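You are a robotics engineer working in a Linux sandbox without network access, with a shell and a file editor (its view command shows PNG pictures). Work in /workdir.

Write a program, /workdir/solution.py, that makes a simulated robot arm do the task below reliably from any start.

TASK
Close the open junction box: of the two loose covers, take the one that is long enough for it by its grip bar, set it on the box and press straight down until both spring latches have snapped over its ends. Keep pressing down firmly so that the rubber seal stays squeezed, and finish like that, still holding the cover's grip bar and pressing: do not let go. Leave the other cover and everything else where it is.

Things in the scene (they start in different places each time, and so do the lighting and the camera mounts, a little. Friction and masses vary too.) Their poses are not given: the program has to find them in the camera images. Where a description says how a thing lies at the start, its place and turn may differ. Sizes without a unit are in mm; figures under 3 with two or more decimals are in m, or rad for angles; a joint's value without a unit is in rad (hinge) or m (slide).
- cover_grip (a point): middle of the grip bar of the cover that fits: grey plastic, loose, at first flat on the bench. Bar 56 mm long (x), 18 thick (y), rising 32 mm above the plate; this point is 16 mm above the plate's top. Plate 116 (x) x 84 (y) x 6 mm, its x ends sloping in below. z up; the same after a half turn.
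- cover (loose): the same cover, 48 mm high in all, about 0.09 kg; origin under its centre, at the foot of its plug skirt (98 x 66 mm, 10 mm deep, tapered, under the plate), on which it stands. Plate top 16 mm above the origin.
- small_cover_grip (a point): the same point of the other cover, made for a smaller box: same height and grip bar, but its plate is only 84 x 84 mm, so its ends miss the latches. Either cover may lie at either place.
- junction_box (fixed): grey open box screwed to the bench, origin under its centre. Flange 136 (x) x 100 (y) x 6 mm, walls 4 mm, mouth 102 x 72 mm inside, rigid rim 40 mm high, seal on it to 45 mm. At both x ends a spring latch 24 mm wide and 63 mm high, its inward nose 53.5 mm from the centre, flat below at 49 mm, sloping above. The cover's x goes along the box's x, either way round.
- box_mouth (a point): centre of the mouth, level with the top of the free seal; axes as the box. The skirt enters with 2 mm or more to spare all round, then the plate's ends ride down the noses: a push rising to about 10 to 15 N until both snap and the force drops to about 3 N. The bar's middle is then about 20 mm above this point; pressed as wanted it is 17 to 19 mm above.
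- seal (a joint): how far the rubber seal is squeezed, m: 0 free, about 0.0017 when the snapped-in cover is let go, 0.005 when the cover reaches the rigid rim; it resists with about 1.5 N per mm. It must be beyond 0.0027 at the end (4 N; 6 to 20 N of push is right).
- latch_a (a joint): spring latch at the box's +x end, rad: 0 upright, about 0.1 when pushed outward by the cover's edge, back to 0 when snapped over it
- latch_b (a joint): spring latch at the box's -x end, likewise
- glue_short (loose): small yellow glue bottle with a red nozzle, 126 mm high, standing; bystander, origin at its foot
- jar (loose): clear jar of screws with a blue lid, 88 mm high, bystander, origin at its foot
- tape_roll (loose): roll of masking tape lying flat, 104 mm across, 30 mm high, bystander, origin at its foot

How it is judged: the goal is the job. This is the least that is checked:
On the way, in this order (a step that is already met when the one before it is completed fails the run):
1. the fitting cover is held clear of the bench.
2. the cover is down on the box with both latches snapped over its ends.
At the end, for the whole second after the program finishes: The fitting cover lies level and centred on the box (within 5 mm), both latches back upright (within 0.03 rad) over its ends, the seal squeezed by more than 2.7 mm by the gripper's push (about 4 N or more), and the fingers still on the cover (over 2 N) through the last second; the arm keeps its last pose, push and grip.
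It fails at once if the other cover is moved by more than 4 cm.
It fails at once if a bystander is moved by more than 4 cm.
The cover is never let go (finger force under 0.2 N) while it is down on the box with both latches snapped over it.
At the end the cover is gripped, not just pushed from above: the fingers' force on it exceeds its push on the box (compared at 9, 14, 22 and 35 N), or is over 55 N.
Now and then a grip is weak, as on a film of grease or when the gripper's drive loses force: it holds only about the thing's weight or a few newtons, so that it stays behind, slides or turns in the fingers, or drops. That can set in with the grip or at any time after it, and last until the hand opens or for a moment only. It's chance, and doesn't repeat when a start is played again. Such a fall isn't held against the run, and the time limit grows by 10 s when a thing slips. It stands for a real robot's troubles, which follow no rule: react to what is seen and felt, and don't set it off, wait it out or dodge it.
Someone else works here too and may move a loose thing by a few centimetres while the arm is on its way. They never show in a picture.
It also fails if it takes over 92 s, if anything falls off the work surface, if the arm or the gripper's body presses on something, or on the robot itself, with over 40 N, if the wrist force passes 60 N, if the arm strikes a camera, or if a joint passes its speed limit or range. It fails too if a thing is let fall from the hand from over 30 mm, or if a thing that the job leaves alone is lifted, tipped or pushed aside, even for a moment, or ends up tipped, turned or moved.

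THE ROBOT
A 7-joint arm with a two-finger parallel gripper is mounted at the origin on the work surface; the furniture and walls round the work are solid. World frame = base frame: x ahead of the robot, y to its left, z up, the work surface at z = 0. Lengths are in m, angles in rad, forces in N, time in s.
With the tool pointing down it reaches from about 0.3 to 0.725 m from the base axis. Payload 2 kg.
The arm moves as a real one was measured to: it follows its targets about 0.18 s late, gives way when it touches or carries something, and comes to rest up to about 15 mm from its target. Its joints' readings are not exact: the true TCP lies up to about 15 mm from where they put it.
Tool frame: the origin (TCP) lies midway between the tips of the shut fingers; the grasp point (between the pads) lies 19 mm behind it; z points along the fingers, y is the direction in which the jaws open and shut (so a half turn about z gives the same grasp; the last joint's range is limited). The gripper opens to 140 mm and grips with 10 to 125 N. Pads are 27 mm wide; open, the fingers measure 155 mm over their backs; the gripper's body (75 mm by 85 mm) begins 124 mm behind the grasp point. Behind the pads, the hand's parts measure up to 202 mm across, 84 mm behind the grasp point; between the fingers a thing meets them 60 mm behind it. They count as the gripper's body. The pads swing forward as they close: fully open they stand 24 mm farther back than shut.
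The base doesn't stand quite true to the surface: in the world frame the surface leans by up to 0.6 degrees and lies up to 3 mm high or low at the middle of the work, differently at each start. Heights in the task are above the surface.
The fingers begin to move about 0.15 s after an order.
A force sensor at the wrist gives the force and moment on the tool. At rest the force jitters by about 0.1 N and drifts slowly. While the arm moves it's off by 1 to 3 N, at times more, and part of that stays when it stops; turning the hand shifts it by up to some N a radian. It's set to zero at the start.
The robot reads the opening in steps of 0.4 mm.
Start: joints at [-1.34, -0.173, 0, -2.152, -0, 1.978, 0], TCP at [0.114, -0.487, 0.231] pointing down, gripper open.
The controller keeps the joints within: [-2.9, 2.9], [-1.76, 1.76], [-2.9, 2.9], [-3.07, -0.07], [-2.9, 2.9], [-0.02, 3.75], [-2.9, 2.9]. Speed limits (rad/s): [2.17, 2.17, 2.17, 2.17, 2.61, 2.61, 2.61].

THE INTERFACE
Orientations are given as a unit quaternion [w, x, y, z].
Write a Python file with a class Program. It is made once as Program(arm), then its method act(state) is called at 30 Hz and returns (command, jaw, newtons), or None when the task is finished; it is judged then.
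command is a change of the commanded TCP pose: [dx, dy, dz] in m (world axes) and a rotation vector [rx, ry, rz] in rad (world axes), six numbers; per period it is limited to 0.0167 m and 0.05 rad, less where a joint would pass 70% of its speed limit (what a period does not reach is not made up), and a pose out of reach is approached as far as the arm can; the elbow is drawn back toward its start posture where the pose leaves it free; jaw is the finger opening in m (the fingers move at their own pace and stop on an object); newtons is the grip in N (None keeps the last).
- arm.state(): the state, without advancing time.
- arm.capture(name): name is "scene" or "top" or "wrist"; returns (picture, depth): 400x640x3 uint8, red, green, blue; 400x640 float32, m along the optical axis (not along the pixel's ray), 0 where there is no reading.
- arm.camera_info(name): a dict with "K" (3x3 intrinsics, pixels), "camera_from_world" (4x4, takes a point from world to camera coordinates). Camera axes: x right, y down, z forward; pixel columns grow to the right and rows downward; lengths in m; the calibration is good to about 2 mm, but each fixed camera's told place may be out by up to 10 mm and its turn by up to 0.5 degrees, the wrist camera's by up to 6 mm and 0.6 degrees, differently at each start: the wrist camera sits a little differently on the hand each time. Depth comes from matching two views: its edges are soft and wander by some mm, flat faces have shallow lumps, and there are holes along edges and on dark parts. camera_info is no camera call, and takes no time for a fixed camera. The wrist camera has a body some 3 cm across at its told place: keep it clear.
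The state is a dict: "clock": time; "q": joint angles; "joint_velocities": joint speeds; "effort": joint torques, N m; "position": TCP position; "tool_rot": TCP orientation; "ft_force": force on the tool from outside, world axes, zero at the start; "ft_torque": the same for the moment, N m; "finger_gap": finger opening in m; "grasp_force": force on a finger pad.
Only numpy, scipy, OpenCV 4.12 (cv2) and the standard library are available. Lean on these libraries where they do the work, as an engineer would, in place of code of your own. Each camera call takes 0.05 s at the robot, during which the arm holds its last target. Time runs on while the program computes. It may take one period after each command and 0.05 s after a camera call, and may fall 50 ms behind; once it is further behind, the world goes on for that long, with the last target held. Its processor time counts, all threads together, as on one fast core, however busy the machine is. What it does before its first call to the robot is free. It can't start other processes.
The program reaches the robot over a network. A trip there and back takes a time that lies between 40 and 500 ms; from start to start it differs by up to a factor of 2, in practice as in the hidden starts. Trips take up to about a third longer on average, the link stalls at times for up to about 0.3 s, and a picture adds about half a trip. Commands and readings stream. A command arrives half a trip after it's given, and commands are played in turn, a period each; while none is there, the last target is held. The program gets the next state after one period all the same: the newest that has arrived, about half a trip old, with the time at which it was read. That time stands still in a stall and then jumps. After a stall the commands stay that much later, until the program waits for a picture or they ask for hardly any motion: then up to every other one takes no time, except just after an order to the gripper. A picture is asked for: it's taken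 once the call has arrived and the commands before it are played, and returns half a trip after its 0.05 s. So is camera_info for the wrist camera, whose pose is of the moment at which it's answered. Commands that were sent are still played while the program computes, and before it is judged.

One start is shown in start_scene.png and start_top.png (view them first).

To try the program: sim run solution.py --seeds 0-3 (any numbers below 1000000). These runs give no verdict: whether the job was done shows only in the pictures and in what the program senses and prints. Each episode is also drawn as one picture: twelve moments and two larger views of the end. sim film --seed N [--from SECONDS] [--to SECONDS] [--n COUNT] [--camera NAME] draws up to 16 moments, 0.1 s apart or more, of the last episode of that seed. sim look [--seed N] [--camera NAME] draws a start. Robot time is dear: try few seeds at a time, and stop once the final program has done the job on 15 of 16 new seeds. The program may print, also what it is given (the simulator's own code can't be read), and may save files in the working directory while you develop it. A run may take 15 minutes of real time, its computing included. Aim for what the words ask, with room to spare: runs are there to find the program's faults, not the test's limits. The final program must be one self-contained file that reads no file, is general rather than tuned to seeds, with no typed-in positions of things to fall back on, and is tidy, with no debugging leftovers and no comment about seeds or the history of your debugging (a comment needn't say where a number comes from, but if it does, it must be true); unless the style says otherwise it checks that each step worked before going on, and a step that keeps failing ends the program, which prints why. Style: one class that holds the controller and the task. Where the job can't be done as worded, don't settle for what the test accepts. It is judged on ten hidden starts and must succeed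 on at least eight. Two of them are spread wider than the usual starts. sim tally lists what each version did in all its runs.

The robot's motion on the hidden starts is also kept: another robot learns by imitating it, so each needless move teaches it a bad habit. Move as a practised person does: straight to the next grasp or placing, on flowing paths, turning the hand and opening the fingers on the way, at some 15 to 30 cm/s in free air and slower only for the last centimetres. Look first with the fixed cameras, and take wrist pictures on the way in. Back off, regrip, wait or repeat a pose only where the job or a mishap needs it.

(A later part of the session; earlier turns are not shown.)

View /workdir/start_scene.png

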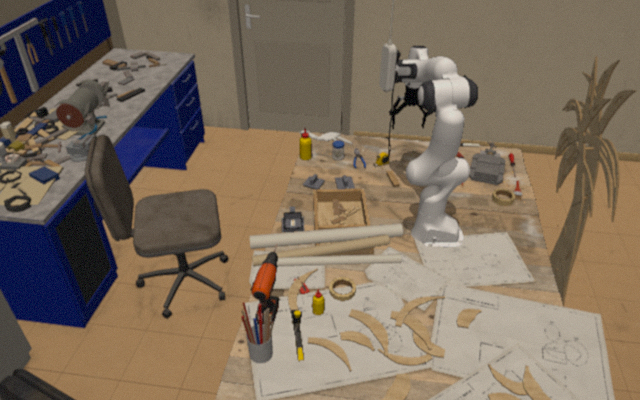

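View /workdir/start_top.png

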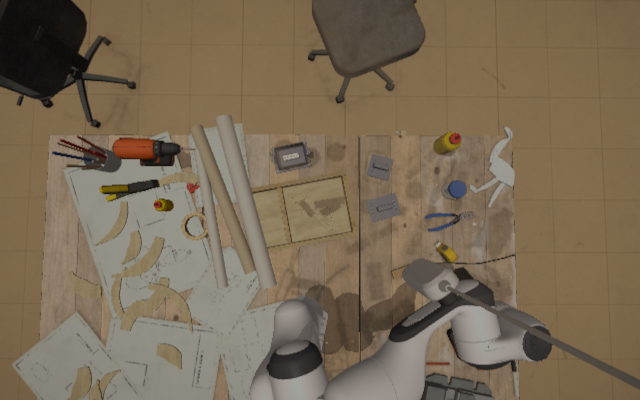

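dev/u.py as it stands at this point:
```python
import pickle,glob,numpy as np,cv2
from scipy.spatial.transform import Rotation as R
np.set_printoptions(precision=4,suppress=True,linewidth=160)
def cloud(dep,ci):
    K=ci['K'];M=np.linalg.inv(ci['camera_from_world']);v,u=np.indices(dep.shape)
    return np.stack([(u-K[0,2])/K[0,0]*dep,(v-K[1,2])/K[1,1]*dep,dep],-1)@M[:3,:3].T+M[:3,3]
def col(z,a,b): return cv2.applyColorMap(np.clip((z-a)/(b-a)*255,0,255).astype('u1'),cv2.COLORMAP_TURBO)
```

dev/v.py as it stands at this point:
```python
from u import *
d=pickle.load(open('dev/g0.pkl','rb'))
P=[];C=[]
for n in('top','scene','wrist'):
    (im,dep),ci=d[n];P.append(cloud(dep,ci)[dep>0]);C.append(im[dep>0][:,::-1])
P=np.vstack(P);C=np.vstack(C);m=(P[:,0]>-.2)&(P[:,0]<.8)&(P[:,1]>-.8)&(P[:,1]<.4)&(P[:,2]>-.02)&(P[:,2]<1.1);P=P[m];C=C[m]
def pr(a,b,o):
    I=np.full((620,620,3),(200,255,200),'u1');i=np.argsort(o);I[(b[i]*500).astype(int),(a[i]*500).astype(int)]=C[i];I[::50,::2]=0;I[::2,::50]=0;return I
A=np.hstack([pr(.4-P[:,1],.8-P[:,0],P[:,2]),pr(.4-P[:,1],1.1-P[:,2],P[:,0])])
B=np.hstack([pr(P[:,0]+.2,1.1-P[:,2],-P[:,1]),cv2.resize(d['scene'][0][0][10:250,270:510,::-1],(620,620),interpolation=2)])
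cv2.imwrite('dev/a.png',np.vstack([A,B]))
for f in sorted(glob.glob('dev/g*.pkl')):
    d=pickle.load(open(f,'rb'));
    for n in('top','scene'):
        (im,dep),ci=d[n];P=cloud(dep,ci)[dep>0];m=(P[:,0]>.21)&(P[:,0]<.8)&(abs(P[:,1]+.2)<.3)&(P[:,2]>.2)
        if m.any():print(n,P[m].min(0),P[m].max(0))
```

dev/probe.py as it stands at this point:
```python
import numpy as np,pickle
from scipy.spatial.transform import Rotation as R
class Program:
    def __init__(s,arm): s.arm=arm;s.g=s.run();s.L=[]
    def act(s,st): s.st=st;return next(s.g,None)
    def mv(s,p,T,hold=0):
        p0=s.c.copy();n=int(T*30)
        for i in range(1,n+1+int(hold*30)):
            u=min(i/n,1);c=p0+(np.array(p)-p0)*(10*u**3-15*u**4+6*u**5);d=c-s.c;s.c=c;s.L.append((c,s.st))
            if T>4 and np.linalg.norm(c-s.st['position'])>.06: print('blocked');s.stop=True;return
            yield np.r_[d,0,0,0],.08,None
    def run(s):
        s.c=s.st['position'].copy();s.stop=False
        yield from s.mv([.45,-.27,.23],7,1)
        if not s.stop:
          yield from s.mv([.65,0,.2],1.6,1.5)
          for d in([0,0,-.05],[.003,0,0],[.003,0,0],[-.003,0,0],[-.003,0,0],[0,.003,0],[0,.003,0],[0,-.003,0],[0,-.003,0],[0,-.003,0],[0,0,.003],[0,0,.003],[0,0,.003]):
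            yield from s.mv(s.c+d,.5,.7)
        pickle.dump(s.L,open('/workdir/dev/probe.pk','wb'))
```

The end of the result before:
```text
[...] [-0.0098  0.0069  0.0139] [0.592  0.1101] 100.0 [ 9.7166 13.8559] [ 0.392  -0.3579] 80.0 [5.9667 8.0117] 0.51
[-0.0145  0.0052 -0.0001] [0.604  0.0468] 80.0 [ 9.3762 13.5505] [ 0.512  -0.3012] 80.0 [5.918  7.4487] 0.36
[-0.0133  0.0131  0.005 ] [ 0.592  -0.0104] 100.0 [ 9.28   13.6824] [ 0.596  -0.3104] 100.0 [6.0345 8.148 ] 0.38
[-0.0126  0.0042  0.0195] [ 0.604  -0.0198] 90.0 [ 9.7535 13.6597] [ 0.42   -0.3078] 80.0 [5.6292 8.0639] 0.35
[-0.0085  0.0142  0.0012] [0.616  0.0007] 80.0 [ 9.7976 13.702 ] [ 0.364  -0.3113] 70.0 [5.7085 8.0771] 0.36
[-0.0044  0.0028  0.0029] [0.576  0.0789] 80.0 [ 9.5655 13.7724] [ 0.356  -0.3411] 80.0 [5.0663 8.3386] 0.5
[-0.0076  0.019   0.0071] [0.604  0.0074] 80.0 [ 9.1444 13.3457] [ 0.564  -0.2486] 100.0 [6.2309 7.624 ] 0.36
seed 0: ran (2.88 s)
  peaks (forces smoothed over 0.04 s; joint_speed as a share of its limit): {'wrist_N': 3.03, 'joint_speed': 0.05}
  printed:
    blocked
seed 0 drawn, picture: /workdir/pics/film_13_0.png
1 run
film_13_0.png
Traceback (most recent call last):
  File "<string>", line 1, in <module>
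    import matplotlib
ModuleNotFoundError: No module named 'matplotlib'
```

```bash
cd /workdir; cat > dev/p.py <<'E'
from u import *
L=pickle.load(open('dev/probe.pk','rb'))
for c,s in L[::int(__import__('sys').argv[1])]: print(round(s['clock'],2),c,((s['position']-c)*1e3).round(1),s['ft_force'].round(1),s['effort'][:4].round(1),np.degrees((R.from_quat(s['tool_rot'],scalar_first=True)*R.from_quat(L[0][1]['tool_rot'],scalar_first=True).inv()).as_rotvec()).round(2))
E
python3 dev/p.py 4
```

View /workdir/pics/film_13_0.png

```text
0.0 [ 0.1145 -0.4871  0.2321] [-0. -0.  0.] [0. 0. 0.] [ -0.1 -25.1  -0.2  23.7] [0. 0. 0.]
0.06 [ 0.1145 -0.4871  0.2321] [-0.1 -0.  -0. ] [0.1 0.1 0. ] [ -0.  -25.   -0.2  23.7] [-0. -0. -0.]
0.19 [ 0.1147 -0.4869  0.2321] [-0.3 -0.2  0. ] [ 0.1  0.1 -0.1] [ -0.1 -25.1  -0.2  23.7] [-0. -0. -0.]
0.33 [ 0.1152 -0.4866  0.2321] [-0.7 -0.5 -0. ] [-0.1 -0.  -0.2] [ -0.  -25.1  -0.2  23.7] [-0.  0. -0.]
0.46 [ 0.116  -0.4861  0.2321] [-1.6 -1.   0. ] [-0.  -0.3 -0.2] [  0.1 -25.1  -0.1  23.7] [-0. -0.  0.]
0.59 [ 0.1173 -0.4852  0.2321] [-2.9 -1.9  0. ] [-0.2  0.2 -0.3] [  0.2 -25.1   0.1  23.7] [0. 0. 0.]
0.72 [ 0.1192 -0.4841  0.232 ] [-4.6 -3.   0. ] [-0.1 -0.3 -0.3] [  0.4 -25.2   0.2  23.6] [-0.    0.    0.01]
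0.86 [ 0.1216 -0.4825  0.232 ] [-6.5 -4.5  0. ] [ 0.1 -0.4  0.1] [  0.4 -25.3   0.1  23.6] [-0.    0.01  0.08]
0.98 [ 0.1246 -0.4805  0.232 ] [-8.4 -6.2  0.1] [-0.1 -0.  -0.3] [  0.5 -25.3   0.1  23.4] [-0.01  0.04  0.21]
1.13 [ 0.1283 -0.4781  0.232 ] [-10.4  -8.1   0.1] [ 0.   0.3 -0.3] [  0.7 -25.5   0.1  23.2] [-0.02  0.07  0.42]
1.27 [ 0.1327 -0.4753  0.232 ] [-12.5 -10.4   0.1] [-0.2  0.1 -0.2] [  0.7 -25.7   0.1  23. ] [-0.02  0.1   0.67]
1.39 [ 0.1378 -0.472   0.2319] [-14.5 -12.9   0.1] [-0.6  0.4 -0.6] [  0.7 -25.8   0.1  22.9] [-0.03  0.13  0.8 ]
1.53 [ 0.1436 -0.4683  0.2319] [-15.9 -15.5   0.1] [-0.7  0.3 -0.2] [  0.7 -26.2   0.1  22.7] [-0.04  0.18  0.87]
1.66 [ 0.1501 -0.4641  0.2319] [-17.9 -17.8  -0.2] [ 0.2  0.2 -0.2] [  0.6 -26.4  -0.   22.8] [-0.    0.24  0.92]
1.8 [ 0.1572 -0.4594  0.2318] [-19.4 -19.4  -0.5] [-0.4  0.1 -0.4] [  0.6 -26.2  -0.   22.8] [0.02 0.31 0.95]
1.93 [ 0.165  -0.4544  0.2318] [-21.8 -21.1  -0.4] [ 0.5  0.3 -0.5] [  0.7 -25.9  -0.1  22.8] [0.01 0.39 0.98]
2.06 [ 0.1735 -0.4489  0.2317] [-23.8 -22.4  -0.3] [-0.3  0.1 -0.3] [  0.6 -25.6  -0.2  22.7] [-0.02  0.47  1.02]
2.2 [ 0.1825 -0.443   0.2317] [-25.3 -23.4  -0.1] [-1.   0.1 -0.2] [  0.6 -25.4  -0.2  22.8] [-0.06  0.57  1.05]
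2.33 [ 0.1921 -0.4368  0.2316] [-30.4 -26.4  -0.4] [-0.6  0.5 -0.6] [  3.4 -26.    2.6  22.5] [-0.03  0.61  0.88]
2.46 [ 0.2022 -0.4303  0.2315] [-39.9 -32.2  -0.7] [-0.2  0.2 -0.4] [  6.  -26.4   5.2  22.3] [0.07 0.49 0.44]
2.59 [ 0.2128 -0.4235  0.2315] [-49.1 -37.7  -1.5] [-0.2  0.1 -0.3] [  8.8 -26.8   8.   22.4] [ 0.24  0.27 -0.05]
```

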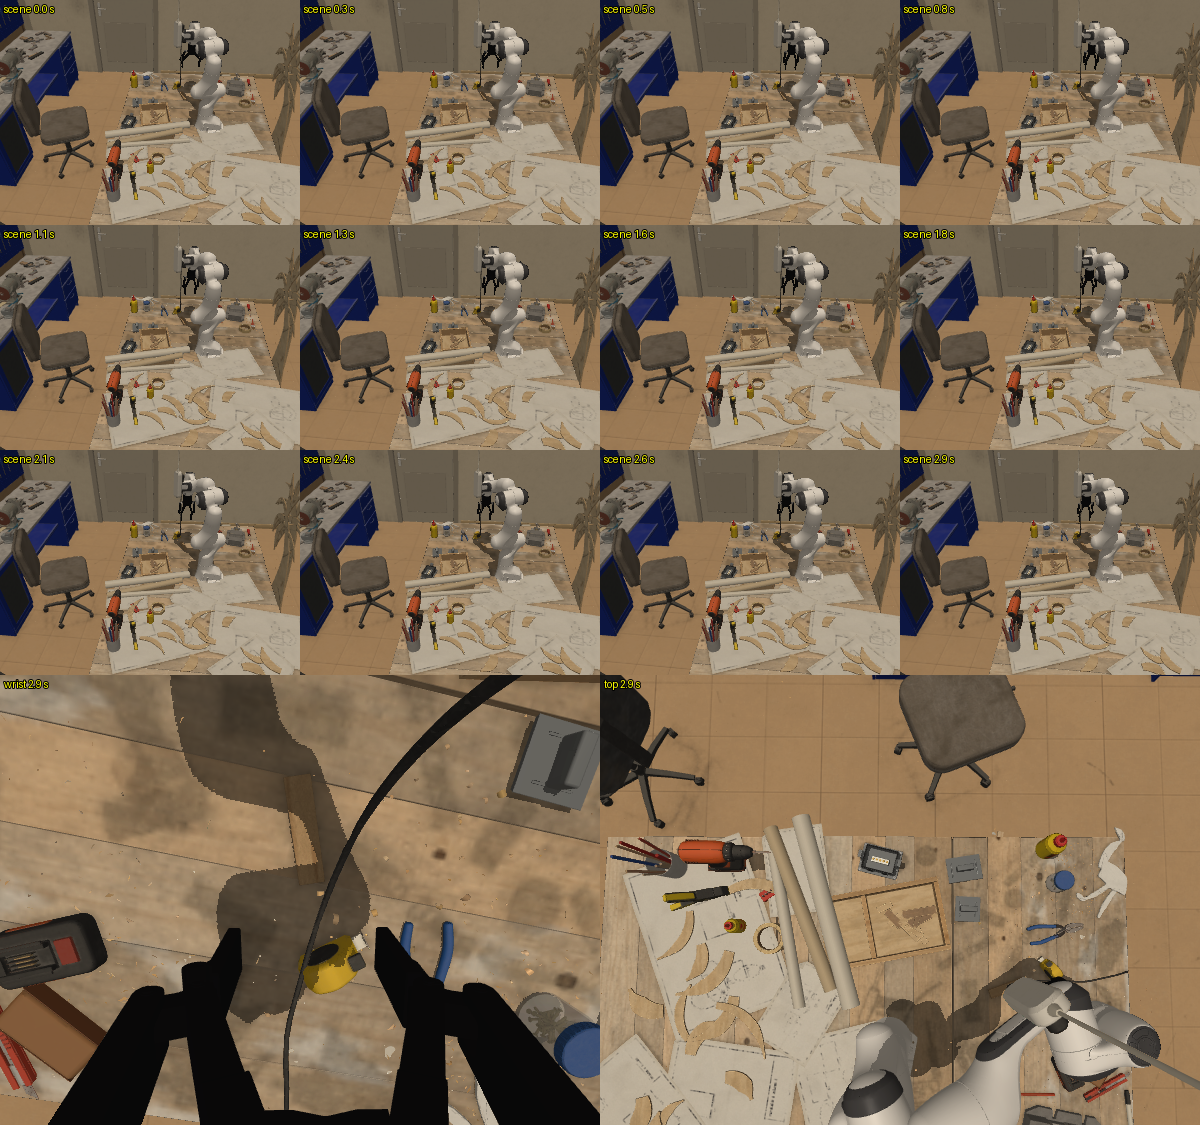

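```bash
cd /workdir; cat >> dev/u.py <<'E'
DH=[(0,.333,0),(0,0,-1),(0,.316,1),(.0825,0,1),(-.0825,.384,-1),(0,0,1),(.088,0,1)]
def fk(q):
    T=np.eye(4);F=[]
    for (a,d,s),t in zip(DH,q):
        ca=1-abs(s);c,n=np.cos(t),np.sin(t)
        T=T@np.array([[c,-n,0,a],[n*ca,c*ca,-s,-s*d],[n*s,c*s,ca,ca*d],[0,0,0,1]]);F.append(T)
    return np.array(F)
E
cat > dev/v.py <<'E'
from u import *
L=pickle.load(open('dev/probe.pk','rb'))
for i in(0,40,68,71,-1):
    s=L[i][1];F=fk(s['q']);print(s['q'],np.linalg.inv(F[6])@np.r_[s['position'],1],(R.from_matrix(F[6][:3,:3]).inv()*R.from_quat(s['tool_rot'],scalar_first=True)).as_rotvec(),s['effort']-L[68][1]['effort'])
print([F[4]@np.r_[0,y,z,1] for y,z in((.13,0),(.12,-.06),(.11,-.12),(.09,-.18))])
T=[]
for f in sorted(glob.glob('dev/g*.pkl'))[:3]:
    d=pickle.load(open(f,'rb'));I=np.full((3,450,450,3),255,'u1');I[:,::75]=200;I[:,:,::75]=200
    for n,c in(('top',(0,0,255)),('scene',(255,0,0))):
        (im,dep),ci=d[n];P=cloud(dep,ci)[dep>0];P=(P-[.1,-.45,.48])*1500;P=P[((P>0)&(P<449)).all(1)].astype(int)
        I[0,449-P[:,0],449-P[:,1]]=c;I[1,449-P[:,2],P[:,0]]=c;I[2,449-P[P[:,0]>150,2],449-P[P[:,0]>150,1]]=c
    T.append(np.hstack(I))
T.append(np.hstack([cv2.resize(d['top'][0][0][235:335,385:485,::-1],(450,450),interpolation=2),cv2.resize(col(cloud(d['top'][0][1],d['top'][1])[235:335,385:485,2],.4,.8),(450,450),interpolation=0),cv2.resize(d['scene'][0][0][20:120,340:440,::-1],(450,450),interpolation=2)]))
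cv2.imwrite('dev/a.png',np.vstack(T))
E
python3 dev/v.py; sim look --camera x
```

View /workdir/dev/a.png

```text
[-1.34   -0.1746  0.     -2.151  -0.      1.9782  0.    ] [-0.     -0.      0.3509  1.    ] [ 0. -0. -0.] [-0.6806  0.2748 -0.0278  0.965  -0.8748  0.2636 -0.4093]
[-1.3381 -0.1746  0.0105 -2.151  -0.      1.9782  0.0005] [-0.     -0.      0.3509  1.    ] [ 0. -0. -0.] [ 0.0982 -0.294   0.3115  0.268  -0.6132  0.1153  0.0114]
[-1.2936 -0.1969  0.0509 -2.1754 -0.      1.9782  0.0779] [-0.     -0.      0.3509  1.    ] [ 0. -0. -0.] [0. 0. 0. 0. 0. 0. 0.]
[-1.2874 -0.2007  0.0554 -2.1796  0.0007  1.9782  0.0898] [ 0.     -0.      0.3509  1.    ] [ 0. -0. -0.] [ 2.3588 -0.5321  2.2797 -0.1103  0.0177  0.0343 -0.1349]
[-1.2867 -0.2014  0.0554 -2.1831  0.0085  1.9782  0.1049] [-0.     -0.      0.3509  1.    ] [ 0. -0. -0.] [ 8.1867 -1.44    8.2268 -0.3734  0.3003 -0.1198 -0.0264]
[array([ 0.259 , -0.3362,  0.5808,  1.    ]), array([ 0.2316, -0.2875,  0.6048,  1.    ]), array([ 0.2041, -0.2389,  0.6288,  1.    ]), array([ 0.1672, -0.1935,  0.6529,  1.    ])]
refused: cameras: scene, top, wrist
```

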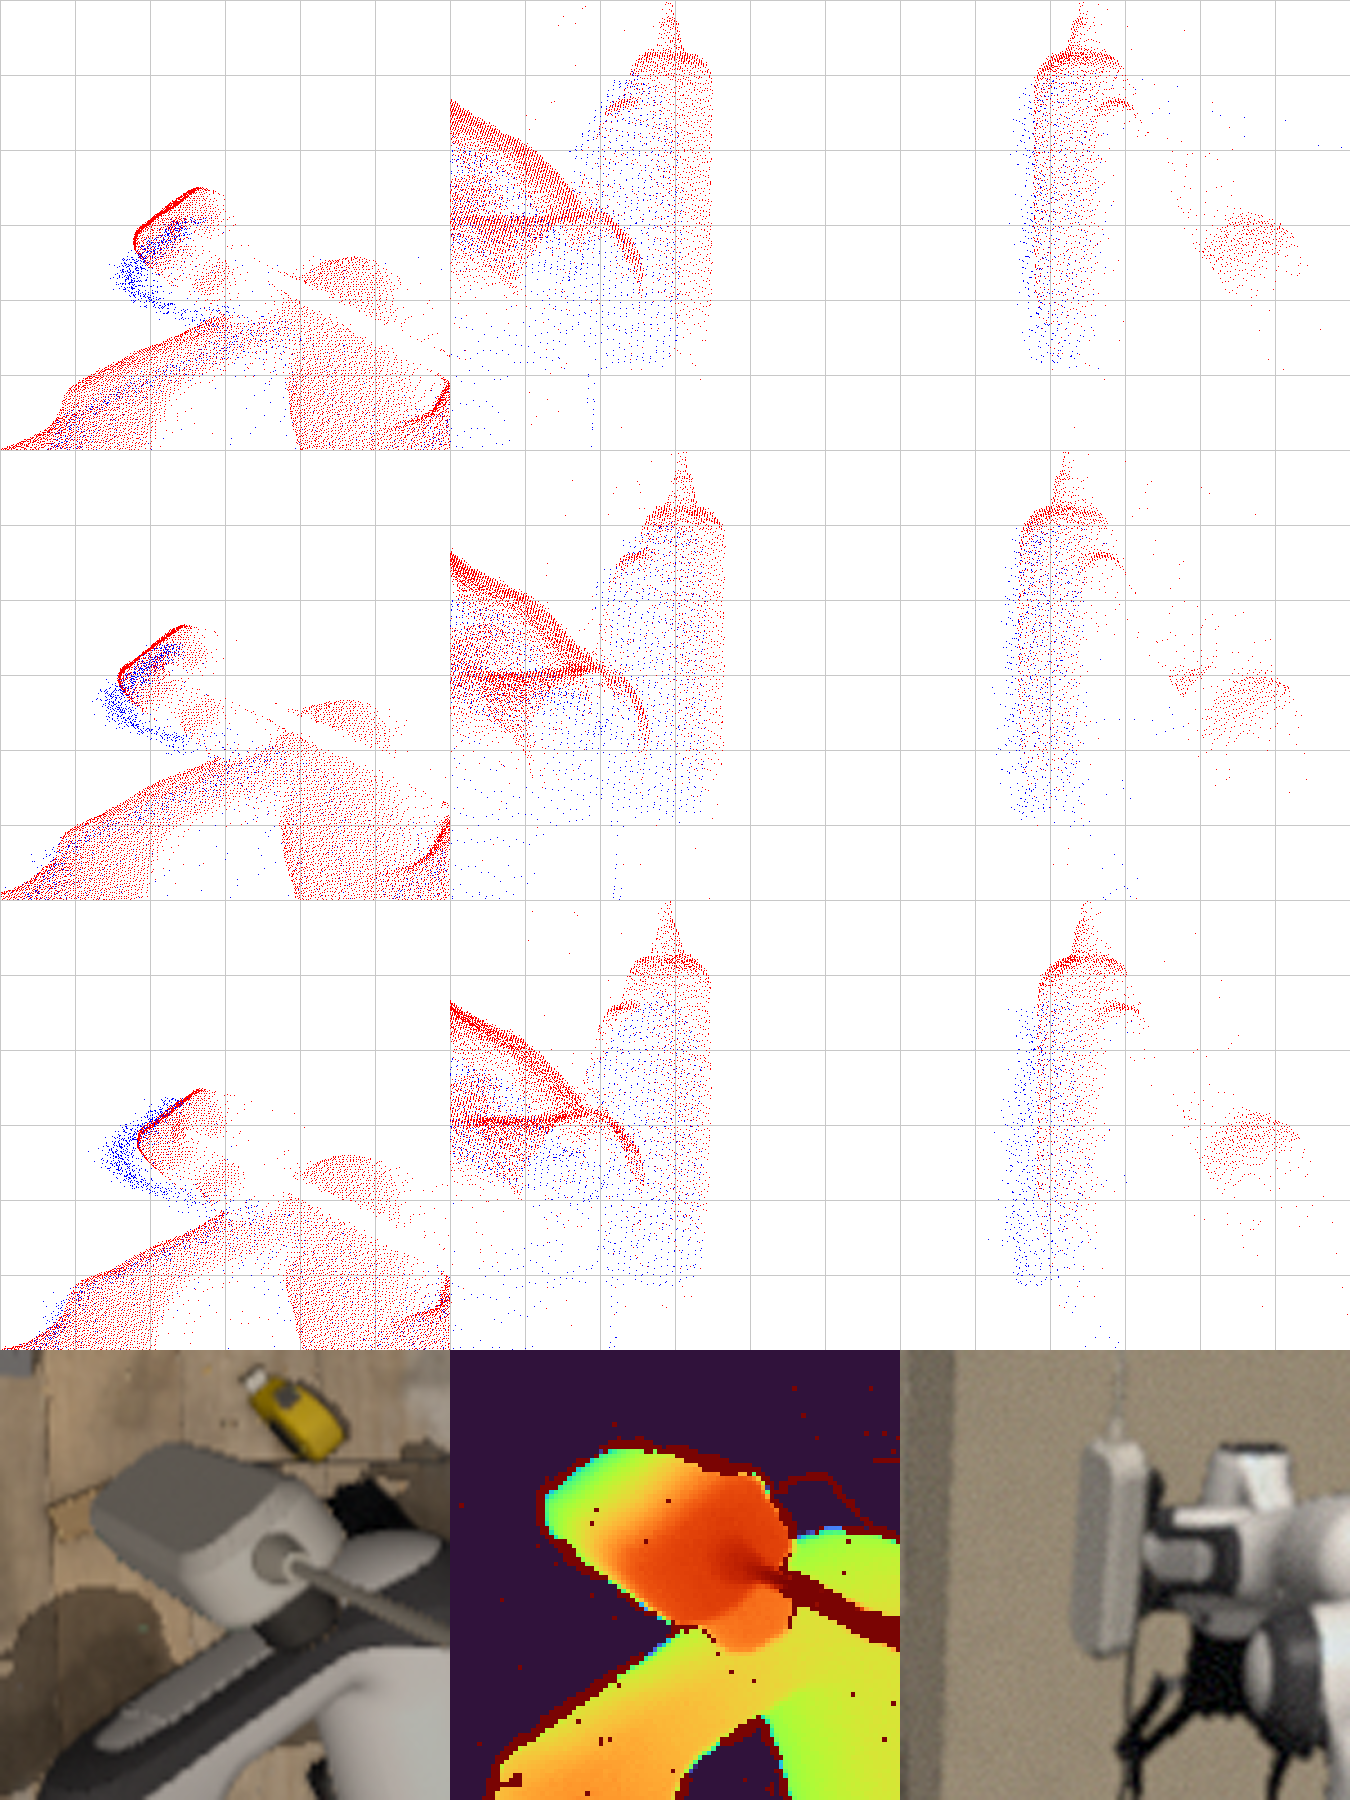

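```bash
cd /workdir; cat >> dev/u.py <<'E'
SP=[(2,0,0,-.1,.065),(2,.08,.06,0,.06),(2,.08,.02,0,.06),(3,0,0,.02,.06),(3,0,0,.06,.06),(3,-.08,.095,0,.062),(3,-.08,.06,0,.06),
(4,0,0,-.22,.06),(4,0,.05,-.18,.05),(4,0,.08,-.13,.035),(4,0,.09,-.07,.037),(4,0,.08,0,.055),(4,0,.03,0,.055),(5,0,0,.009,.055),(5,.088,.035,0,.05),(5,.088,-.015,0,.05),(6,0,0,.08,.05),(6,.05,.05,.085,.03),(6,0,0,.17,.055),(6,-.08,0,.127,.03),(6,0,.065,.25,.035),(6,0,-.065,.25,.035)]
SP=np.array(SP);Q0=np.array([-1.34,-.173,0,-2.152,0,1.978,0])
def sph(q):
    F=fk(q)[SP[:,0].astype(int)];return np.einsum('nij,nj->ni',F[:,:3,:3],SP[:,1:4])+F[:,:3,3]
def clear(q):
    S=sph(q);d=np.hypot(np.maximum(np.hypot(S[:,0]-.24,S[:,1]+.277)-.042,0),np.maximum(.53-S[:,2],0))-SP[:,4];return round(d.min(),3),d.argmin()
def ik(q,p,r,g):
    F=fk(q);t=F[6,:3,3]+.3509*F[6,:3,2];J=np.vstack([np.cross(F[:,:3,2],t-F[:,:3,3]).T,F[:,:3,2].T]);Ji=np.linalg.pinv(J)
    return q+Ji@np.r_[p-t,(r*R.from_matrix(F[6,:3,:3]).inv()).as_rotvec()]+g*(np.eye(7)-Ji@J)@(Q0-q)
E
cat > dev/v.py <<'E'
from u import *
from scipy.interpolate import CubicSpline
W=np.array([[.1145,-.487,.232],[.07,-.32,.24],[.08,-.205,.25],[.17,-.135,.25],[.29,-.11,.22],[.40,-.2,.15],[.40,-.3,.1],[.356,-.34,.08],[.356,-.34,.02]])
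s=np.r_[0,np.cumsum(np.linalg.norm(np.diff(W,axis=0),axis=1))];P=CubicSpline(s,W)(np.linspace(0,s[-1],120));r=R.from_matrix(fk(Q0)[6,:3,:3])
for g in(0,.3):
    q=Q0.copy()
    for i,p in enumerate(P):
        q=ik(q,p,r,g)
        if i%7==0:print(p,q.round(2),*clear(q))
E
python3 dev/v.py
```

```text
[ 0.1145 -0.487   0.232 ] [-1.34 -0.17  0.   -2.15  0.    1.97  0.  ] 0.005 10
[ 0.1039 -0.4435  0.2321] [-1.34 -0.31 -0.   -2.29 -0.    1.98 -0.  ] 0.003 11
[ 0.0874 -0.3899  0.2347] [-1.34 -0.49 -0.01 -2.44 -0.    1.95 -0.01] -0.003 11
[ 0.0722 -0.3313  0.2391] [-1.35 -0.7  -0.01 -2.58 -0.01  1.88 -0.01] 0.022 11
[ 0.0651 -0.2729  0.2441] [-1.34 -0.91  0.   -2.69  0.    1.77  0.  ] 0.062 11
[ 0.073  -0.2201  0.2487] [-1.31 -1.11  0.04 -2.76  0.04  1.65  0.04] 0.084 14
[ 0.102  -0.1777  0.252 ] [-1.26 -1.22  0.13 -2.78  0.12  1.56  0.13] 0.078 14
[ 0.1479 -0.146   0.2518] [-1.19 -1.25  0.26 -2.77  0.24  1.53  0.24] 0.068 14
[ 0.2    -0.1226  0.2456] [-1.15 -1.2   0.39 -2.74  0.37  1.56  0.34] 0.052 17
[ 0.2522 -0.1095  0.233 ] [-1.13 -1.11  0.53 -2.7   0.47  1.64  0.43] 0.045 17
[ 0.3018 -0.1125  0.2152] [-1.17 -0.96  0.66 -2.64  0.54  1.75  0.47] 0.051 17
[ 0.3461 -0.1339  0.1933] [-1.26 -0.79  0.77 -2.56  0.55  1.89  0.5 ] 0.067 17
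[ 0.382  -0.1699  0.1682] [-1.39 -0.6   0.89 -2.49  0.51  2.02  0.51] 0.086 14
[ 0.4064 -0.2156  0.141 ] [-1.55 -0.4   1.03 -2.41  0.41  2.16  0.54] 0.063 13
[ 0.413  -0.2653  0.1148] [-1.74 -0.19  1.15 -2.35  0.22  2.27  0.6 ] 0.046 13
[ 0.3909 -0.3112  0.0962] [-1.84 -0.05  1.16 -2.35  0.07  2.32  0.62] 0.032 7
[ 0.3528 -0.342   0.0769] [-1.89 -0.02  1.12 -2.39  0.03  2.38  0.55] 0.017 7
[ 0.356 -0.34   0.02 ] [-1.8   0.22  1.02 -2.41 -0.31  2.5   0.8 ] -0.015 7
[ 0.1145 -0.487   0.232 ] [-1.34 -0.17  0.   -2.15  0.    1.97  0.  ] 0.005 10
[ 0.1039 -0.4435  0.2321] [-1.34 -0.31 -0.   -2.29 -0.    1.98 -0.  ] 0.003 11
[ 0.0874 -0.3899  0.2347] [-1.34 -0.49 -0.01 -2.44 -0.    1.95 -0.01] -0.003 11
[ 0.0722 -0.3313  0.2391] [-1.35 -0.7  -0.01 -2.58 -0.01  1.88 -0.01] 0.022 11
[ 0.0651 -0.2729  0.2441] [-1.34 -0.91  0.   -2.69  0.    1.77  0.  ] 0.062 11
[ 0.073  -0.2201  0.2487] [-1.31 -1.11  0.04 -2.76  0.03  1.65  0.05] 0.084 14
[ 0.102  -0.1777  0.252 ] [-1.23 -1.22  0.11 -2.78  0.11  1.56  0.15] 0.078 14
[ 0.1479 -0.146   0.2518] [-1.12 -1.23  0.21 -2.78  0.2   1.55  0.29] 0.068 14
[ 0.2    -0.1226  0.2456] [-1.02 -1.16  0.32 -2.75  0.29  1.6   0.44] 0.052 17
[ 0.2522 -0.1095  0.233 ] [-0.95 -1.03  0.41 -2.71  0.35  1.71  0.56] 0.045 17
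[ 0.3018 -0.1125  0.2152] [-0.92 -0.85  0.48 -2.65  0.37  1.85  0.64] 0.051 17
[ 0.3461 -0.1339  0.1933] [-0.95 -0.64  0.52 -2.58  0.34  1.99  0.68] 0.067 17
[ 0.382  -0.1699  0.1682] [-1.   -0.43  0.55 -2.51  0.26  2.11  0.71] 0.068 13
[ 0.4064 -0.2156  0.141 ] [-1.02 -0.24  0.52 -2.42  0.15  2.21  0.74] 0.047 13
[ 0.413  -0.2653  0.1148] [-1.02 -0.08  0.44 -2.36  0.05  2.28  0.73] 0.039 13
[ 0.3909 -0.3112  0.0962] [-1.02 -0.02  0.35 -2.35  0.01  2.33  0.66] 0.027 7
[ 0.3528 -0.342   0.0769] [-1.06 -0.01  0.29 -2.39  0.    2.38  0.57] 0.015 7
[ 0.356 -0.34   0.02 ] [-1.03  0.11  0.27 -2.42 -0.05  2.53  0.61] -0.011 7
```

```bash
cd /workdir; cat > dev/probe.py <<'E'
import numpy as np,pickle
from scipy.interpolate import CubicSpline
class Program:
    def __init__(s,arm): s.arm=arm;s.g=s.run();s.L=[]
    def act(s,st): s.st=st;return next(s.g,None)
    def mv(s,W,T,hold=0):
        W=np.vstack([s.c,W]);k=np.r_[0,np.cumsum(np.linalg.norm(np.diff(W,axis=0),axis=1))];f=CubicSpline(k/k[-1],W);n=int(T*30)
        for i in range(1,n+1+int(hold*30)):
            u=min(i/n,1);c=f(3*u*u-2*u**3);d=c-s.c;s.c=c;s.L.append((c,s.st))
            yield np.r_[d,0,0,0],.07,None
    def pic(s,n): s.P.append((n,s.arm.capture(n),s.arm.state(),s.arm.camera_info(n)))
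    def run(s):
        s.c=s.st['position'].copy();s.P=[]
        yield from s.mv([[.065,-.42,.235],[.04,-.32,.24],[.075,-.205,.25],[.17,-.135,.25],[.29,-.11,.22],[.45,-.18,.16],[.576,-.255,.1]],6,1.5)
        s.pic('wrist')
        yield from s.mv([[.6,-.06,.13]],1.5,1.5)
        s.pic('wrist');s.pic('top');s.pic('scene')
        for d in([.003,0,0],[.003,0,0],[-.003,0,0],[-.003,0,0],[-.003,0,0],[0,.003,0],[0,.003,0],[0,-.003,0],[0,-.003,0],[0,-.003,0],[0,0,-.003],[0,0,-.003],[0,0,-.003]):
            yield from s.mv(s.c+np.array(d)*1.5,.3,.6)
        pickle.dump(s.L,open('/workdir/dev/probe.pk','wb'));pickle.dump(s.P,open('/workdir/dev/pics.pk','wb'))
E
sim run dev/probe.py --seeds 0; python3 dev/p.py 9
cat > dev/v.py <<'E'
from u import *
L=pickle.load(open('dev/probe.pk','rb'));r=R.from_quat(L[0][1]['tool_rot'],scalar_first=True)
for g in(0,.005,.01,.02,.05,.1,.3):
    q=Q0.copy();Q=[]
    for c,s in L:q=ik(q,c,r,g);Q.append(q)
    print(g,np.array(Q)[60:330:20,2].round(2))
print(np.array([s['q'] for c,s in L])[70:340:20,2].round(2))
for i in [224,314]+list(range(341,len(L),27)):print(((L[i][1]['q']-Q[i])*1e3).round(1), ((L[i][1]['q']-L[i-27][1]['q'])*1e3).round(1))
P=pickle.load(open('dev/pics.pk','rb'));T=[]
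for n,(im,dep),st,ci in P[:2]:
    c=col(cloud(dep,ci)[...,2],-.02,.08);c[dep==0]=0;T.append(np.hstack([im[...,::-1],c]))
I=np.full((2,500,640,3),255,'u1');I[:,10::60]=200;I[:,:,::60]=200
for (n,(im,dep),st,ci),c in zip(P[2:],((0,0,255),(255,0,0))):
    F=fk(st['q'])[4];X=(cloud(dep,ci)[dep>0]-F[:3,3])@F[:3,:3];X=(X*1200+[250,250,480]);X=X[((X>0)&(X<[499,499,639])).all(1)].astype(int)
    I[0,X[:,0],X[:,2]]=c;I[1,X[:,1],X[:,2]]=c
for s,r in zip(((sph(st['q'])-F[:3,3])@F[:3,:3]*1200+[250,250,480]).astype(int),SP[:,4]):
    for k in(0,1):cv2.circle(I[k],(int(s[2]),int(s[k])),int(r*1200),(0,150,0))
cv2.imwrite('dev/a.png',np.vstack(T+[np.hstack(I)]))
E
python3 dev/v.py
```

View /workdir/dev/a.png

```text
seed 0: ran (25.09 s)
  peaks (forces smoothed over 0.04 s; joint_speed as a share of its limit): {'wrist_N': 0.75, 'joint_speed': 0.38}
seed 0 drawn, picture: /workdir/pics/film_14_0.png
1 run
0.0 [ 0.1144 -0.487   0.2321] [ 0.1 -0.1 -0. ] [0. 0. 0.] [ -0.1 -25.1  -0.2  23.7] [0. 0. 0.]
0.22 [ 0.1088 -0.4815  0.2324] [ 5.6 -5.6 -0.3] [-0.1  0.1 -0. ] [ -0.  -25.2  -0.3  23.6] [-0. -0. -0.]
0.53 [ 0.0956 -0.4667  0.2331] [ 18.8 -20.3  -1.1] [ 0.1 -0.3 -0.4] [ -1.2 -26.5  -1.6  22.7] [ 0.01  0.   -0.01]
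0.82 [ 0.0776 -0.442   0.2342] [ 28.5 -36.9  -2.3] [-0.3 -0.4 -0. ] [ -1.1 -25.9  -1.4  22.7] [ 0.13 -0.05 -0.76]
1.13 [ 0.0588 -0.4068  0.2355] [ 30.8 -50.4  -1.6] [ 0.4  0.4 -0.4] [ -0.9 -23.   -1.3  22.7] [ 0.28 -0.25 -1.39]
1.43 [ 0.0444 -0.3613  0.2375] [ 26.6 -63.9  -1.6] [ 0.1 -0.8 -0.4] [ -0.7 -19.6  -1.   22.8] [ 0.53 -0.32 -1.48]
1.73 [ 0.0403 -0.3069  0.2409] [ 15.1 -76.2  -2.2] [ 0.1  0.5 -0.6] [ -0.6 -15.1  -0.8  22.9] [ 0.83 -0.26 -1.46]
2.02 [ 0.0522 -0.2478  0.246 ] [ -5.  -83.4  -2.9] [-0.5 -0.1 -0.1] [-0.1 -9.6  0.6 22.9] [ 1.24 -0.4  -1.33]
2.33 [ 0.0843 -0.1936  0.251 ] [-39.5 -76.8  -1.3] [-0.6  0.6  0. ] [ 1.5 -3.  -0.1 22.8] [1.39 0.72 0.08]
2.62 [ 0.1358 -0.1524  0.2527] [-65.8 -60.6   3.5] [-0.5 -0.2 -0.3] [ 1.5  2.9 -1.9 22.2] [1.16 0.93 0.75]
2.92 [ 0.1979 -0.1241  0.2454] [-79.  -44.7  13. ] [ 0.6  0.2 -0.3] [ 1.2  6.1 -4.4 21.3] [0.28 0.74 0.88]
3.23 [ 0.2618 -0.1102  0.2289] [-86.7 -24.3  22.5] [-0.4 -0.5  0.7] [ 0.8  8.6 -6.7 21.8] [-0.5   0.53  0.8 ]
3.52 [ 0.3224 -0.1152  0.2091] [-88.9  -4.6  24.5] [ 0.3  0.6 -1. ] [ 0.3  6.1 -8.3 23.6] [-1.91 -0.13  0.67]
3.83 [ 0.3774 -0.1361  0.1893] [-82.1  15.3  25.3] [0.2 0.2 0.3] [ 0.4  0.5 -8.7 23.7] [-2.14 -0.44  0.64]
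4.12 [ 0.4265 -0.1645  0.1699] [-74.3  32.4  26.3] [-0.  -0.8 -0.4] [ 0.5 -5.8 -7.7 24. ] [-1.1  -0.95  0.4 ]
4.42 [ 0.4696 -0.1934  0.1514] [-68.3  35.8  26. ] [-0.8  0.2 -0.2] [  0.5 -12.6  -5.7  24.1] [-0.9  -0.58  0.54]
4.72 [ 0.5064 -0.2181  0.1346] [-61.2  35.   24.7] [-0.3 -0.1 -0. ] [  0.7 -19.   -4.1  24.1] [-0.72 -0.29  0.74]
5.03 [ 0.5362 -0.2362  0.1202] [-50.4  27.1  21.4] [ 0.4 -0.2 -0.4] [  0.8 -25.4  -1.   24. ] [-0.17 -0.22  0.71]
5.33 [ 0.5584 -0.2476  0.1091] [-41.3  21.1  17.3] [-0.3  0.3 -1.2] [  0.7 -30.3   0.7  23.9] [ 0.31 -0.17  0.68]
5.62 [ 0.572  -0.2535  0.1021] [-28.5  14.9  11.3] [-0.4  0.4 -0.2] [  0.5 -34.1   1.7  23.9] [ 0.59 -0.34  0.66]
5.93 [ 0.576 -0.255  0.1  ] [-13.8   9.5   4.2] [0.5 0.3 0.1] [  0.4 -36.7   2.   23.9] [ 0.74 -0.57  0.65]
6.22 [ 0.576 -0.255  0.1  ] [-5.8  5.8  0.4] [ 0.  -0.4 -0.1] [  0.3 -37.8   1.9  24. ] [ 0.57 -0.61  0.64]
6.53 [ 0.576 -0.255  0.1  ] [-4.7  3.2  0.2] [-0.4  0.1 -0.2] [  0.3 -38.    1.6  23.9] [ 0.08 -0.48  0.64]
6.83 [ 0.576 -0.255  0.1  ] [-5.2  1.2 -0.2] [-0.5  0.5 -0.1] [  0.3 -38.4   1.3  24. ] [-0.34 -0.28  0.63]
7.12 [ 0.576 -0.255  0.1  ] [-5.6 -0.5 -0.5] [-0.5  0.4  0.1] [  0.3 -38.6   1.1  24. ] [-0.7  -0.11  0.62]
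7.43 [ 0.576  -0.2547  0.1   ] [-5.9 -1.8 -0.9] [ 0.   0.3 -0.2] [  0.3 -38.9   0.9  24. ] [-0.93  0.02  0.53]
8.17 [ 0.579  -0.2304  0.1038] [ -8.7 -26.   -4.8] [-0.   0.2 -0.2] [  0.7 -39.3   0.9  23.9] [-0.97  0.06  0.3 ]
8.46 [ 0.5852 -0.1801  0.1115] [ -9.  -62.5 -12.6] [-0.7 -0.5 -0. ] [  1.7 -41.2   2.   23.1] [-0.7  -0.05  0.98]
8.76 [ 0.5923 -0.1225  0.1204] [ -1.4 -76.8 -15.3] [ 1.5 -0.  -0.2] [  0.4 -41.    2.   21.5] [-0.62 -0.13  1.35]
9.07 [ 0.598  -0.0763  0.1275] [  3.  -62.5 -11.5] [-0.8 -0.7  0.3] [ -0.3 -39.5   1.2  21.6] [-0.63 -0.21  1.5 ]
9.37 [ 0.6  -0.06  0.13] [  6.2 -27.9  -5.9] [ 0.   0.6 -0.3] [ -0.8 -38.7   0.9  21.7] [-0.67 -0.26  1.5 ]
9.68 [ 0.6  -0.06  0.13] [ 8.2 -3.6 -2.5] [-0.1 -0.1  0.4] [ -0.7 -38.7  -0.1  21.9] [-0.7  -0.27  1.41]
9.97 [ 0.6  -0.06  0.13] [ 7.9 -4.7 -2.6] [-0.6 -0.4 -0.2] [  0.8 -38.9   0.7  21.9] [-0.67 -0.24  1.1 ]
10.27 [ 0.6  -0.06  0.13] [ 7.7 -4.8 -3. ] [-0.2  0.1 -0.2] [  0.5 -39.1   0.4  22. ] [-0.69 -0.2   0.93]
10.56 [ 0.6  -0.06  0.13] [ 7.7 -4.7 -3.2] [-0.3  0.2  0.2] [  0.5 -39.2   0.2  22.1] [-0.72 -0.17  0.83]
10.87 [ 0.6002 -0.06    0.13  ] [ 7.5 -4.7 -3.2] [-0.1  0.1  0.2] [  0.5 -39.2   0.2  22. ] [-0.75 -0.17  0.7 ]
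12.22 [ 0.6045 -0.06    0.13  ] [ 3.1 -4.8 -3.1] [-0.4  0.4 -0.1] [  0.5 -39.2   0.   22.2] [-0.8  -0.16  0.57]
12.52 [ 0.6045 -0.06    0.13  ] [ 3.1 -4.6 -3.2] [-0.   0.3 -0.3] [  0.5 -38.9  -0.   23. ] [-0.84 -0.14  0.55]
12.82 [ 0.6047 -0.06    0.13  ] [ 2.9 -4.5 -3.4] [-0.   0.3 -0.2] [  0.5 -39.   -0.1  23.1] [-0.86 -0.13  0.48]
13.12 [ 0.609 -0.06   0.13 ] [-1.5 -4.6 -3.5] [ 0.1  0.2 -0. ] [  0.6 -39.   -0.1  23.1] [-0.87 -0.11  0.41]
13.43 [ 0.609 -0.06   0.13 ] [-1.5 -4.3 -3.6] [-0.2  0.2  0.1] [  0.5 -38.7  -0.2  24. ] [-0.9  -0.1   0.39]
13.72 [ 0.6088 -0.06    0.13  ] [-1.4 -4.2 -3.6] [-0.5  0.   0. ] [  0.5 -38.7  -0.3  24. ] [-0.91 -0.09  0.33]
14.02 [ 0.6045 -0.06    0.13  ] [ 2.9 -4.3 -3.7] [-0.2  0.2  0.2] [  0.5 -38.8  -0.3  23.9] [-0.92 -0.09  0.28]
14.32 [ 0.6045 -0.06    0.13  ] [ 2.9 -4.5 -3.7] [-0.4  0.3  0.2] [  0.5 -39.2  -0.3  23.1] [-0.92 -0.08  0.19]
14.62 [ 0.6043 -0.06    0.13  ] [ 3.  -4.6 -3.7] [-0.2  0.1  0.1] [  0.5 -39.3  -0.3  23.1] [-0.93 -0.07  0.15]
14.91 [ 0.6  -0.06  0.13] [ 7.3 -4.6 -3.8] [-0.4  0.2 -0.1] [  0.5 -39.3  -0.4  22.9] [-0.93 -0.07  0.11]
15.22 [ 0.6  -0.06  0.13] [ 7.4 -4.9 -3.4] [-0.3  0.  -0.1] [  0.6 -39.5  -0.4  22.1] [-0.94 -0.1   0.04]
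15.52 [ 0.5998 -0.06    0.13  ] [ 7.7 -5.  -3. ] [-0.5 -0.2 -0.1] [  0.5 -39.5  -0.5  22.1] [-0.95 -0.14  0.01]
15.82 [ 0.5955 -0.06    0.13  ] [12. -5. -3.] [-0.3 -0.1  0. ] [  0.5 -39.6  -0.5  21.9] [-0.96 -0.13 -0.01]
16.12 [ 0.5955 -0.06    0.13  ] [ 9.1 -5.1 -3. ] [-0.1  0.3 -0.1] [  0.6 -39.3  -0.5  21.9] [-0.96 -0.01 -0.07]
16.4 [ 0.5955 -0.0598  0.13  ] [ 7.6 -5.2 -2.5] [-0.5  0.1 -0.1] [  0.5 -39.1  -0.6  21.8] [-0.97  0.01 -0.09]
16.73 [ 0.5955 -0.0555  0.13  ] [ 7.4 -9.5 -2.6] [-0.1  0.3 -0.2] [  0.6 -39.2  -0.5  21.8] [-0.98  0.03 -0.11]
17.02 [ 0.5955 -0.0555  0.13  ] [ 7.5 -5.8 -2.7] [-0.   0.   0.1] [  0.3 -39.2  -0.7  21.8] [-0.92  0.05  0.18]
17.32 [ 0.5955 -0.0553  0.13  ] [ 7.4 -5.  -2.6] [-0.  -0.1 -0. ] [  0.5 -39.2  -0.6  21.9] [-0.92  0.04  0.26]
17.62 [ 0.5955 -0.051   0.13  ] [ 7.4 -9.6 -2.7] [-0.2 -0.3 -0.3] [  0.7 -39.2  -0.4  21.9] [-0.93  0.05  0.22]
17.92 [ 0.5955 -0.051   0.13  ] [ 7.4 -5.8 -2.7] [ 0.   0.6 -0.2] [  0.3 -39.2  -0.7  21.8] [-0.87  0.06  0.52]
18.23 [ 0.5955 -0.0512  0.13  ] [ 7.4 -4.7 -2.6] [ 0.  -0.2 -0. ] [  0.6 -39.2  -0.6  21.8] [-0.87  0.06  0.6 ]
18.52 [ 0.5955 -0.0555  0.13  ] [ 7.3 -0.7 -2.7] [ 0.1 -0.1  0.1] [  0.4 -39.1  -0.7  21.8] [-0.88  0.06  0.55]
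18.82 [ 0.5955 -0.0555  0.13  ] [ 7.  -4.1 -2.7] [-0.3  0.7 -0.2] [  0.4 -39.1  -0.4  21.9] [-0.95  0.07  0.25]
19.12 [ 0.5955 -0.0557  0.13  ] [ 6.9 -4.9 -2.7] [ 0.3  0.1 -0.1] [  0.4 -39.1  -0.6  22. ] [-0.96  0.07  0.17]
19.42 [ 0.5955 -0.06    0.13  ] [ 6.9 -0.5 -2.7] [ 0.2 -0.  -0. ] [  0.3 -39.1  -0.7  21.9] [-0.96  0.07  0.17]
19.72 [ 0.5955 -0.06    0.13  ] [ 6.5 -3.7 -2.7] [-0.3  0.2  0.3] [  0.3 -39.1  -0.5  22. ] [-1.02  0.08 -0.11]
20.02 [ 0.5955 -0.0602  0.13  ] [ 6.4 -4.4 -2.7] [-0.1  0.5 -0. ] [  0.2 -39.1  -0.6  22. ] [-1.04  0.09 -0.19]
20.32 [ 0.5955 -0.0645  0.13  ] [ 6.5 -0.1 -2.7] [0.1 0.5 0. ] [ -0.  -39.1  -0.8  22. ] [-1.04  0.09 -0.19]
20.61 [ 0.5955 -0.0645  0.13  ] [ 6.1 -3.  -2.7] [ 0.3  0.4 -0.2] [ -0.1 -39.1  -0.5  22.1] [-1.1   0.09 -0.44]
20.92 [ 0.5955 -0.0645  0.1298] [ 6.  -3.9 -2.5] [-0.1  0.7 -0.1] [ -0.1 -39.1  -0.6  22.1] [-1.12  0.1  -0.53]
21.23 [ 0.5955 -0.0645  0.1255] [ 6.  -3.9  1.8] [ 0.3  0.3 -0.2] [ -0.2 -38.9  -0.6  22. ] [-1.12  0.1  -0.53]
21.52 [ 0.5955 -0.0645  0.1255] [ 4.4 -3.7  0.3] [-0.1  0.5 -0.2] [ -0.1 -38.3  -0.6  21.9] [-1.1   0.29 -0.52]
21.82 [ 0.5955 -0.0645  0.1253] [ 3.7 -3.7 -0.2] [ 0.2  0.5 -0.4] [ -0.1 -38.3  -0.6  21.8] [-1.09  0.37 -0.52]
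22.12 [ 0.5955 -0.0645  0.121 ] [ 3.6 -3.6  4.1] [ 0.3  0.3 -0.3] [ -0.2 -38.2  -0.6  21.8] [-1.09  0.37 -0.52]
22.43 [ 0.5955 -0.0645  0.121 ] [ 1.1 -3.4  1.8] [ 0.3  0.6 -0. ] [ -0.2 -37.8  -0.6  21.8] [-1.06  0.66 -0.52]
22.72 [ 0.5955 -0.0645  0.1208] [ 0.5 -3.3  1.4] [0.1 0.2 0.1] [ -0.2 -37.8  -0.6  21.7] [-1.06  0.73 -0.52]
23.01 [ 0.5955 -0.0645  0.1165] [ 0.6 -3.3  5.7] [0.  0.5 0.1] [ -0.2 -37.7  -0.6  21.7] [-1.06  0.72 -0.52]
23.32 [ 0.5955 -0.0645  0.1165] [-0.2 -3.2  3.3] [-0.1  0.5 -0.1] [ -0.2 -37.2  -0.6  21.8] [-1.05  0.68 -0.51]
0 [-0.02  0.22  0.59  0.93  1.58  2.04  2.1   2.1   2.1   2.07  2.02  2.02  2.02  2.03]
0.005 [-0.02  0.22  0.57  0.88  1.3   0.98  0.85  0.79  0.73  0.71  0.74  0.71  0.68  0.65]
0.01 [-0.02  0.21  0.56  0.84  1.08  0.83  0.68  0.59  0.52  0.5   0.54  0.53  0.51  0.49]
0.02 [-0.02  0.21  0.54  0.77  0.87  0.65  0.49  0.4   0.35  0.36  0.42  0.43  0.43  0.43]
0.05 [-0.02  0.2   0.49  0.66  0.66  0.44  0.32  0.28  0.27  0.31  0.4   0.43  0.43  0.43]
0.1 [-0.02  0.19  0.46  0.61  0.57  0.37  0.28  0.27  0.27  0.31  0.41  0.43  0.43  0.43]
0.3 [-0.02  0.18  0.43  0.58  0.5   0.32  0.27  0.27  0.27  0.31  0.42  0.43  0.43  0.43]
[-0.01  0.19  0.43  0.52  0.48  0.37  0.28  0.22  0.16  0.15  0.18  0.17  0.13  0.11]
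[ 75.1 -24.4 -83.1 -31.7  19.   20.7 -22.1] [ 66.8  -0.  -70.6   3.9   1.4   0.   -0. ]
[ 284.9    4.2 -303.    21.5   66.1    8.8  -59.6] [ 41.7  -0.6 -44.4   0.   10.9  -0.    0. ]
[ 305.6   -9.3 -326.8    3.2   76.7   14.4  -62.1] [ 32.3  -0.5 -33.2   0.    7.3   0.    0. ]
[ 316.5  -22.2 -340.2  -15.2   85.    20.1  -64.3] [ 22.3   0.  -22.7  -0.    5.2  -0.   -0. ]
[ 342.4   -9.3 -365.4    3.2   86.2   14.4  -62.1] [ 14.5  -0.  -15.9   0.    4.3   0.    0. ]
[ 363.8    2.4 -385.7   21.4   85.7    8.8  -59.6] [  9.8  -1.3 -10.9  -0.    2.8  -0.   -0. ]
[ 382.2    4.4 -403.    26.1   84.1    3.4  -56.9] [  6.6 -11.   -7.7 -13.3   1.9   0.    0. ]
[ 388.2    4.3 -409.2   26.1   86.3    2.9  -64.6] [10.2 -1.1 -2.9 -1.8  1.9 -0.  -0. ]
[ 392.8    4.1 -414.7   26.2   88.3    2.5  -72.4] [ 9.  -1.1 -2.3 -1.5  1.7  0.   0. ]
[ 398.     3.2 -420.    24.6   88.3    2.9  -64.6] [ 0.9 -0.  -8.5 -0.   0.3  0.  -0. ]
[ 402.3    2.1 -423.2   22.9   88.1    3.3  -56.9] [ 0.  -0.  -6.4  0.   0.1 -0.  -0. ]
[ 406.5    1.  -425.9   21.    87.8    3.8  -49.2] [ 0.   0.  -6.1 -0.   0.   0.   0. ]
[ 402.1   -4.1 -421.1   21.3   90.    -6.3  -50.6] [-0.  -0.  -0.  -4.8 -0.   0.  -0. ]
[ 397.5   -9.4 -416.2   19.7   92.1  -16.1  -52. ] [ 0.   0.   0.  -6.5 -0.   0.3  0. ]
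[ 392.9  -14.8 -411.1   15.3   94.3  -16.1  -53.5] [ 0.  -0.  -0.  -9.2 -0.  10.1  0. ]
```

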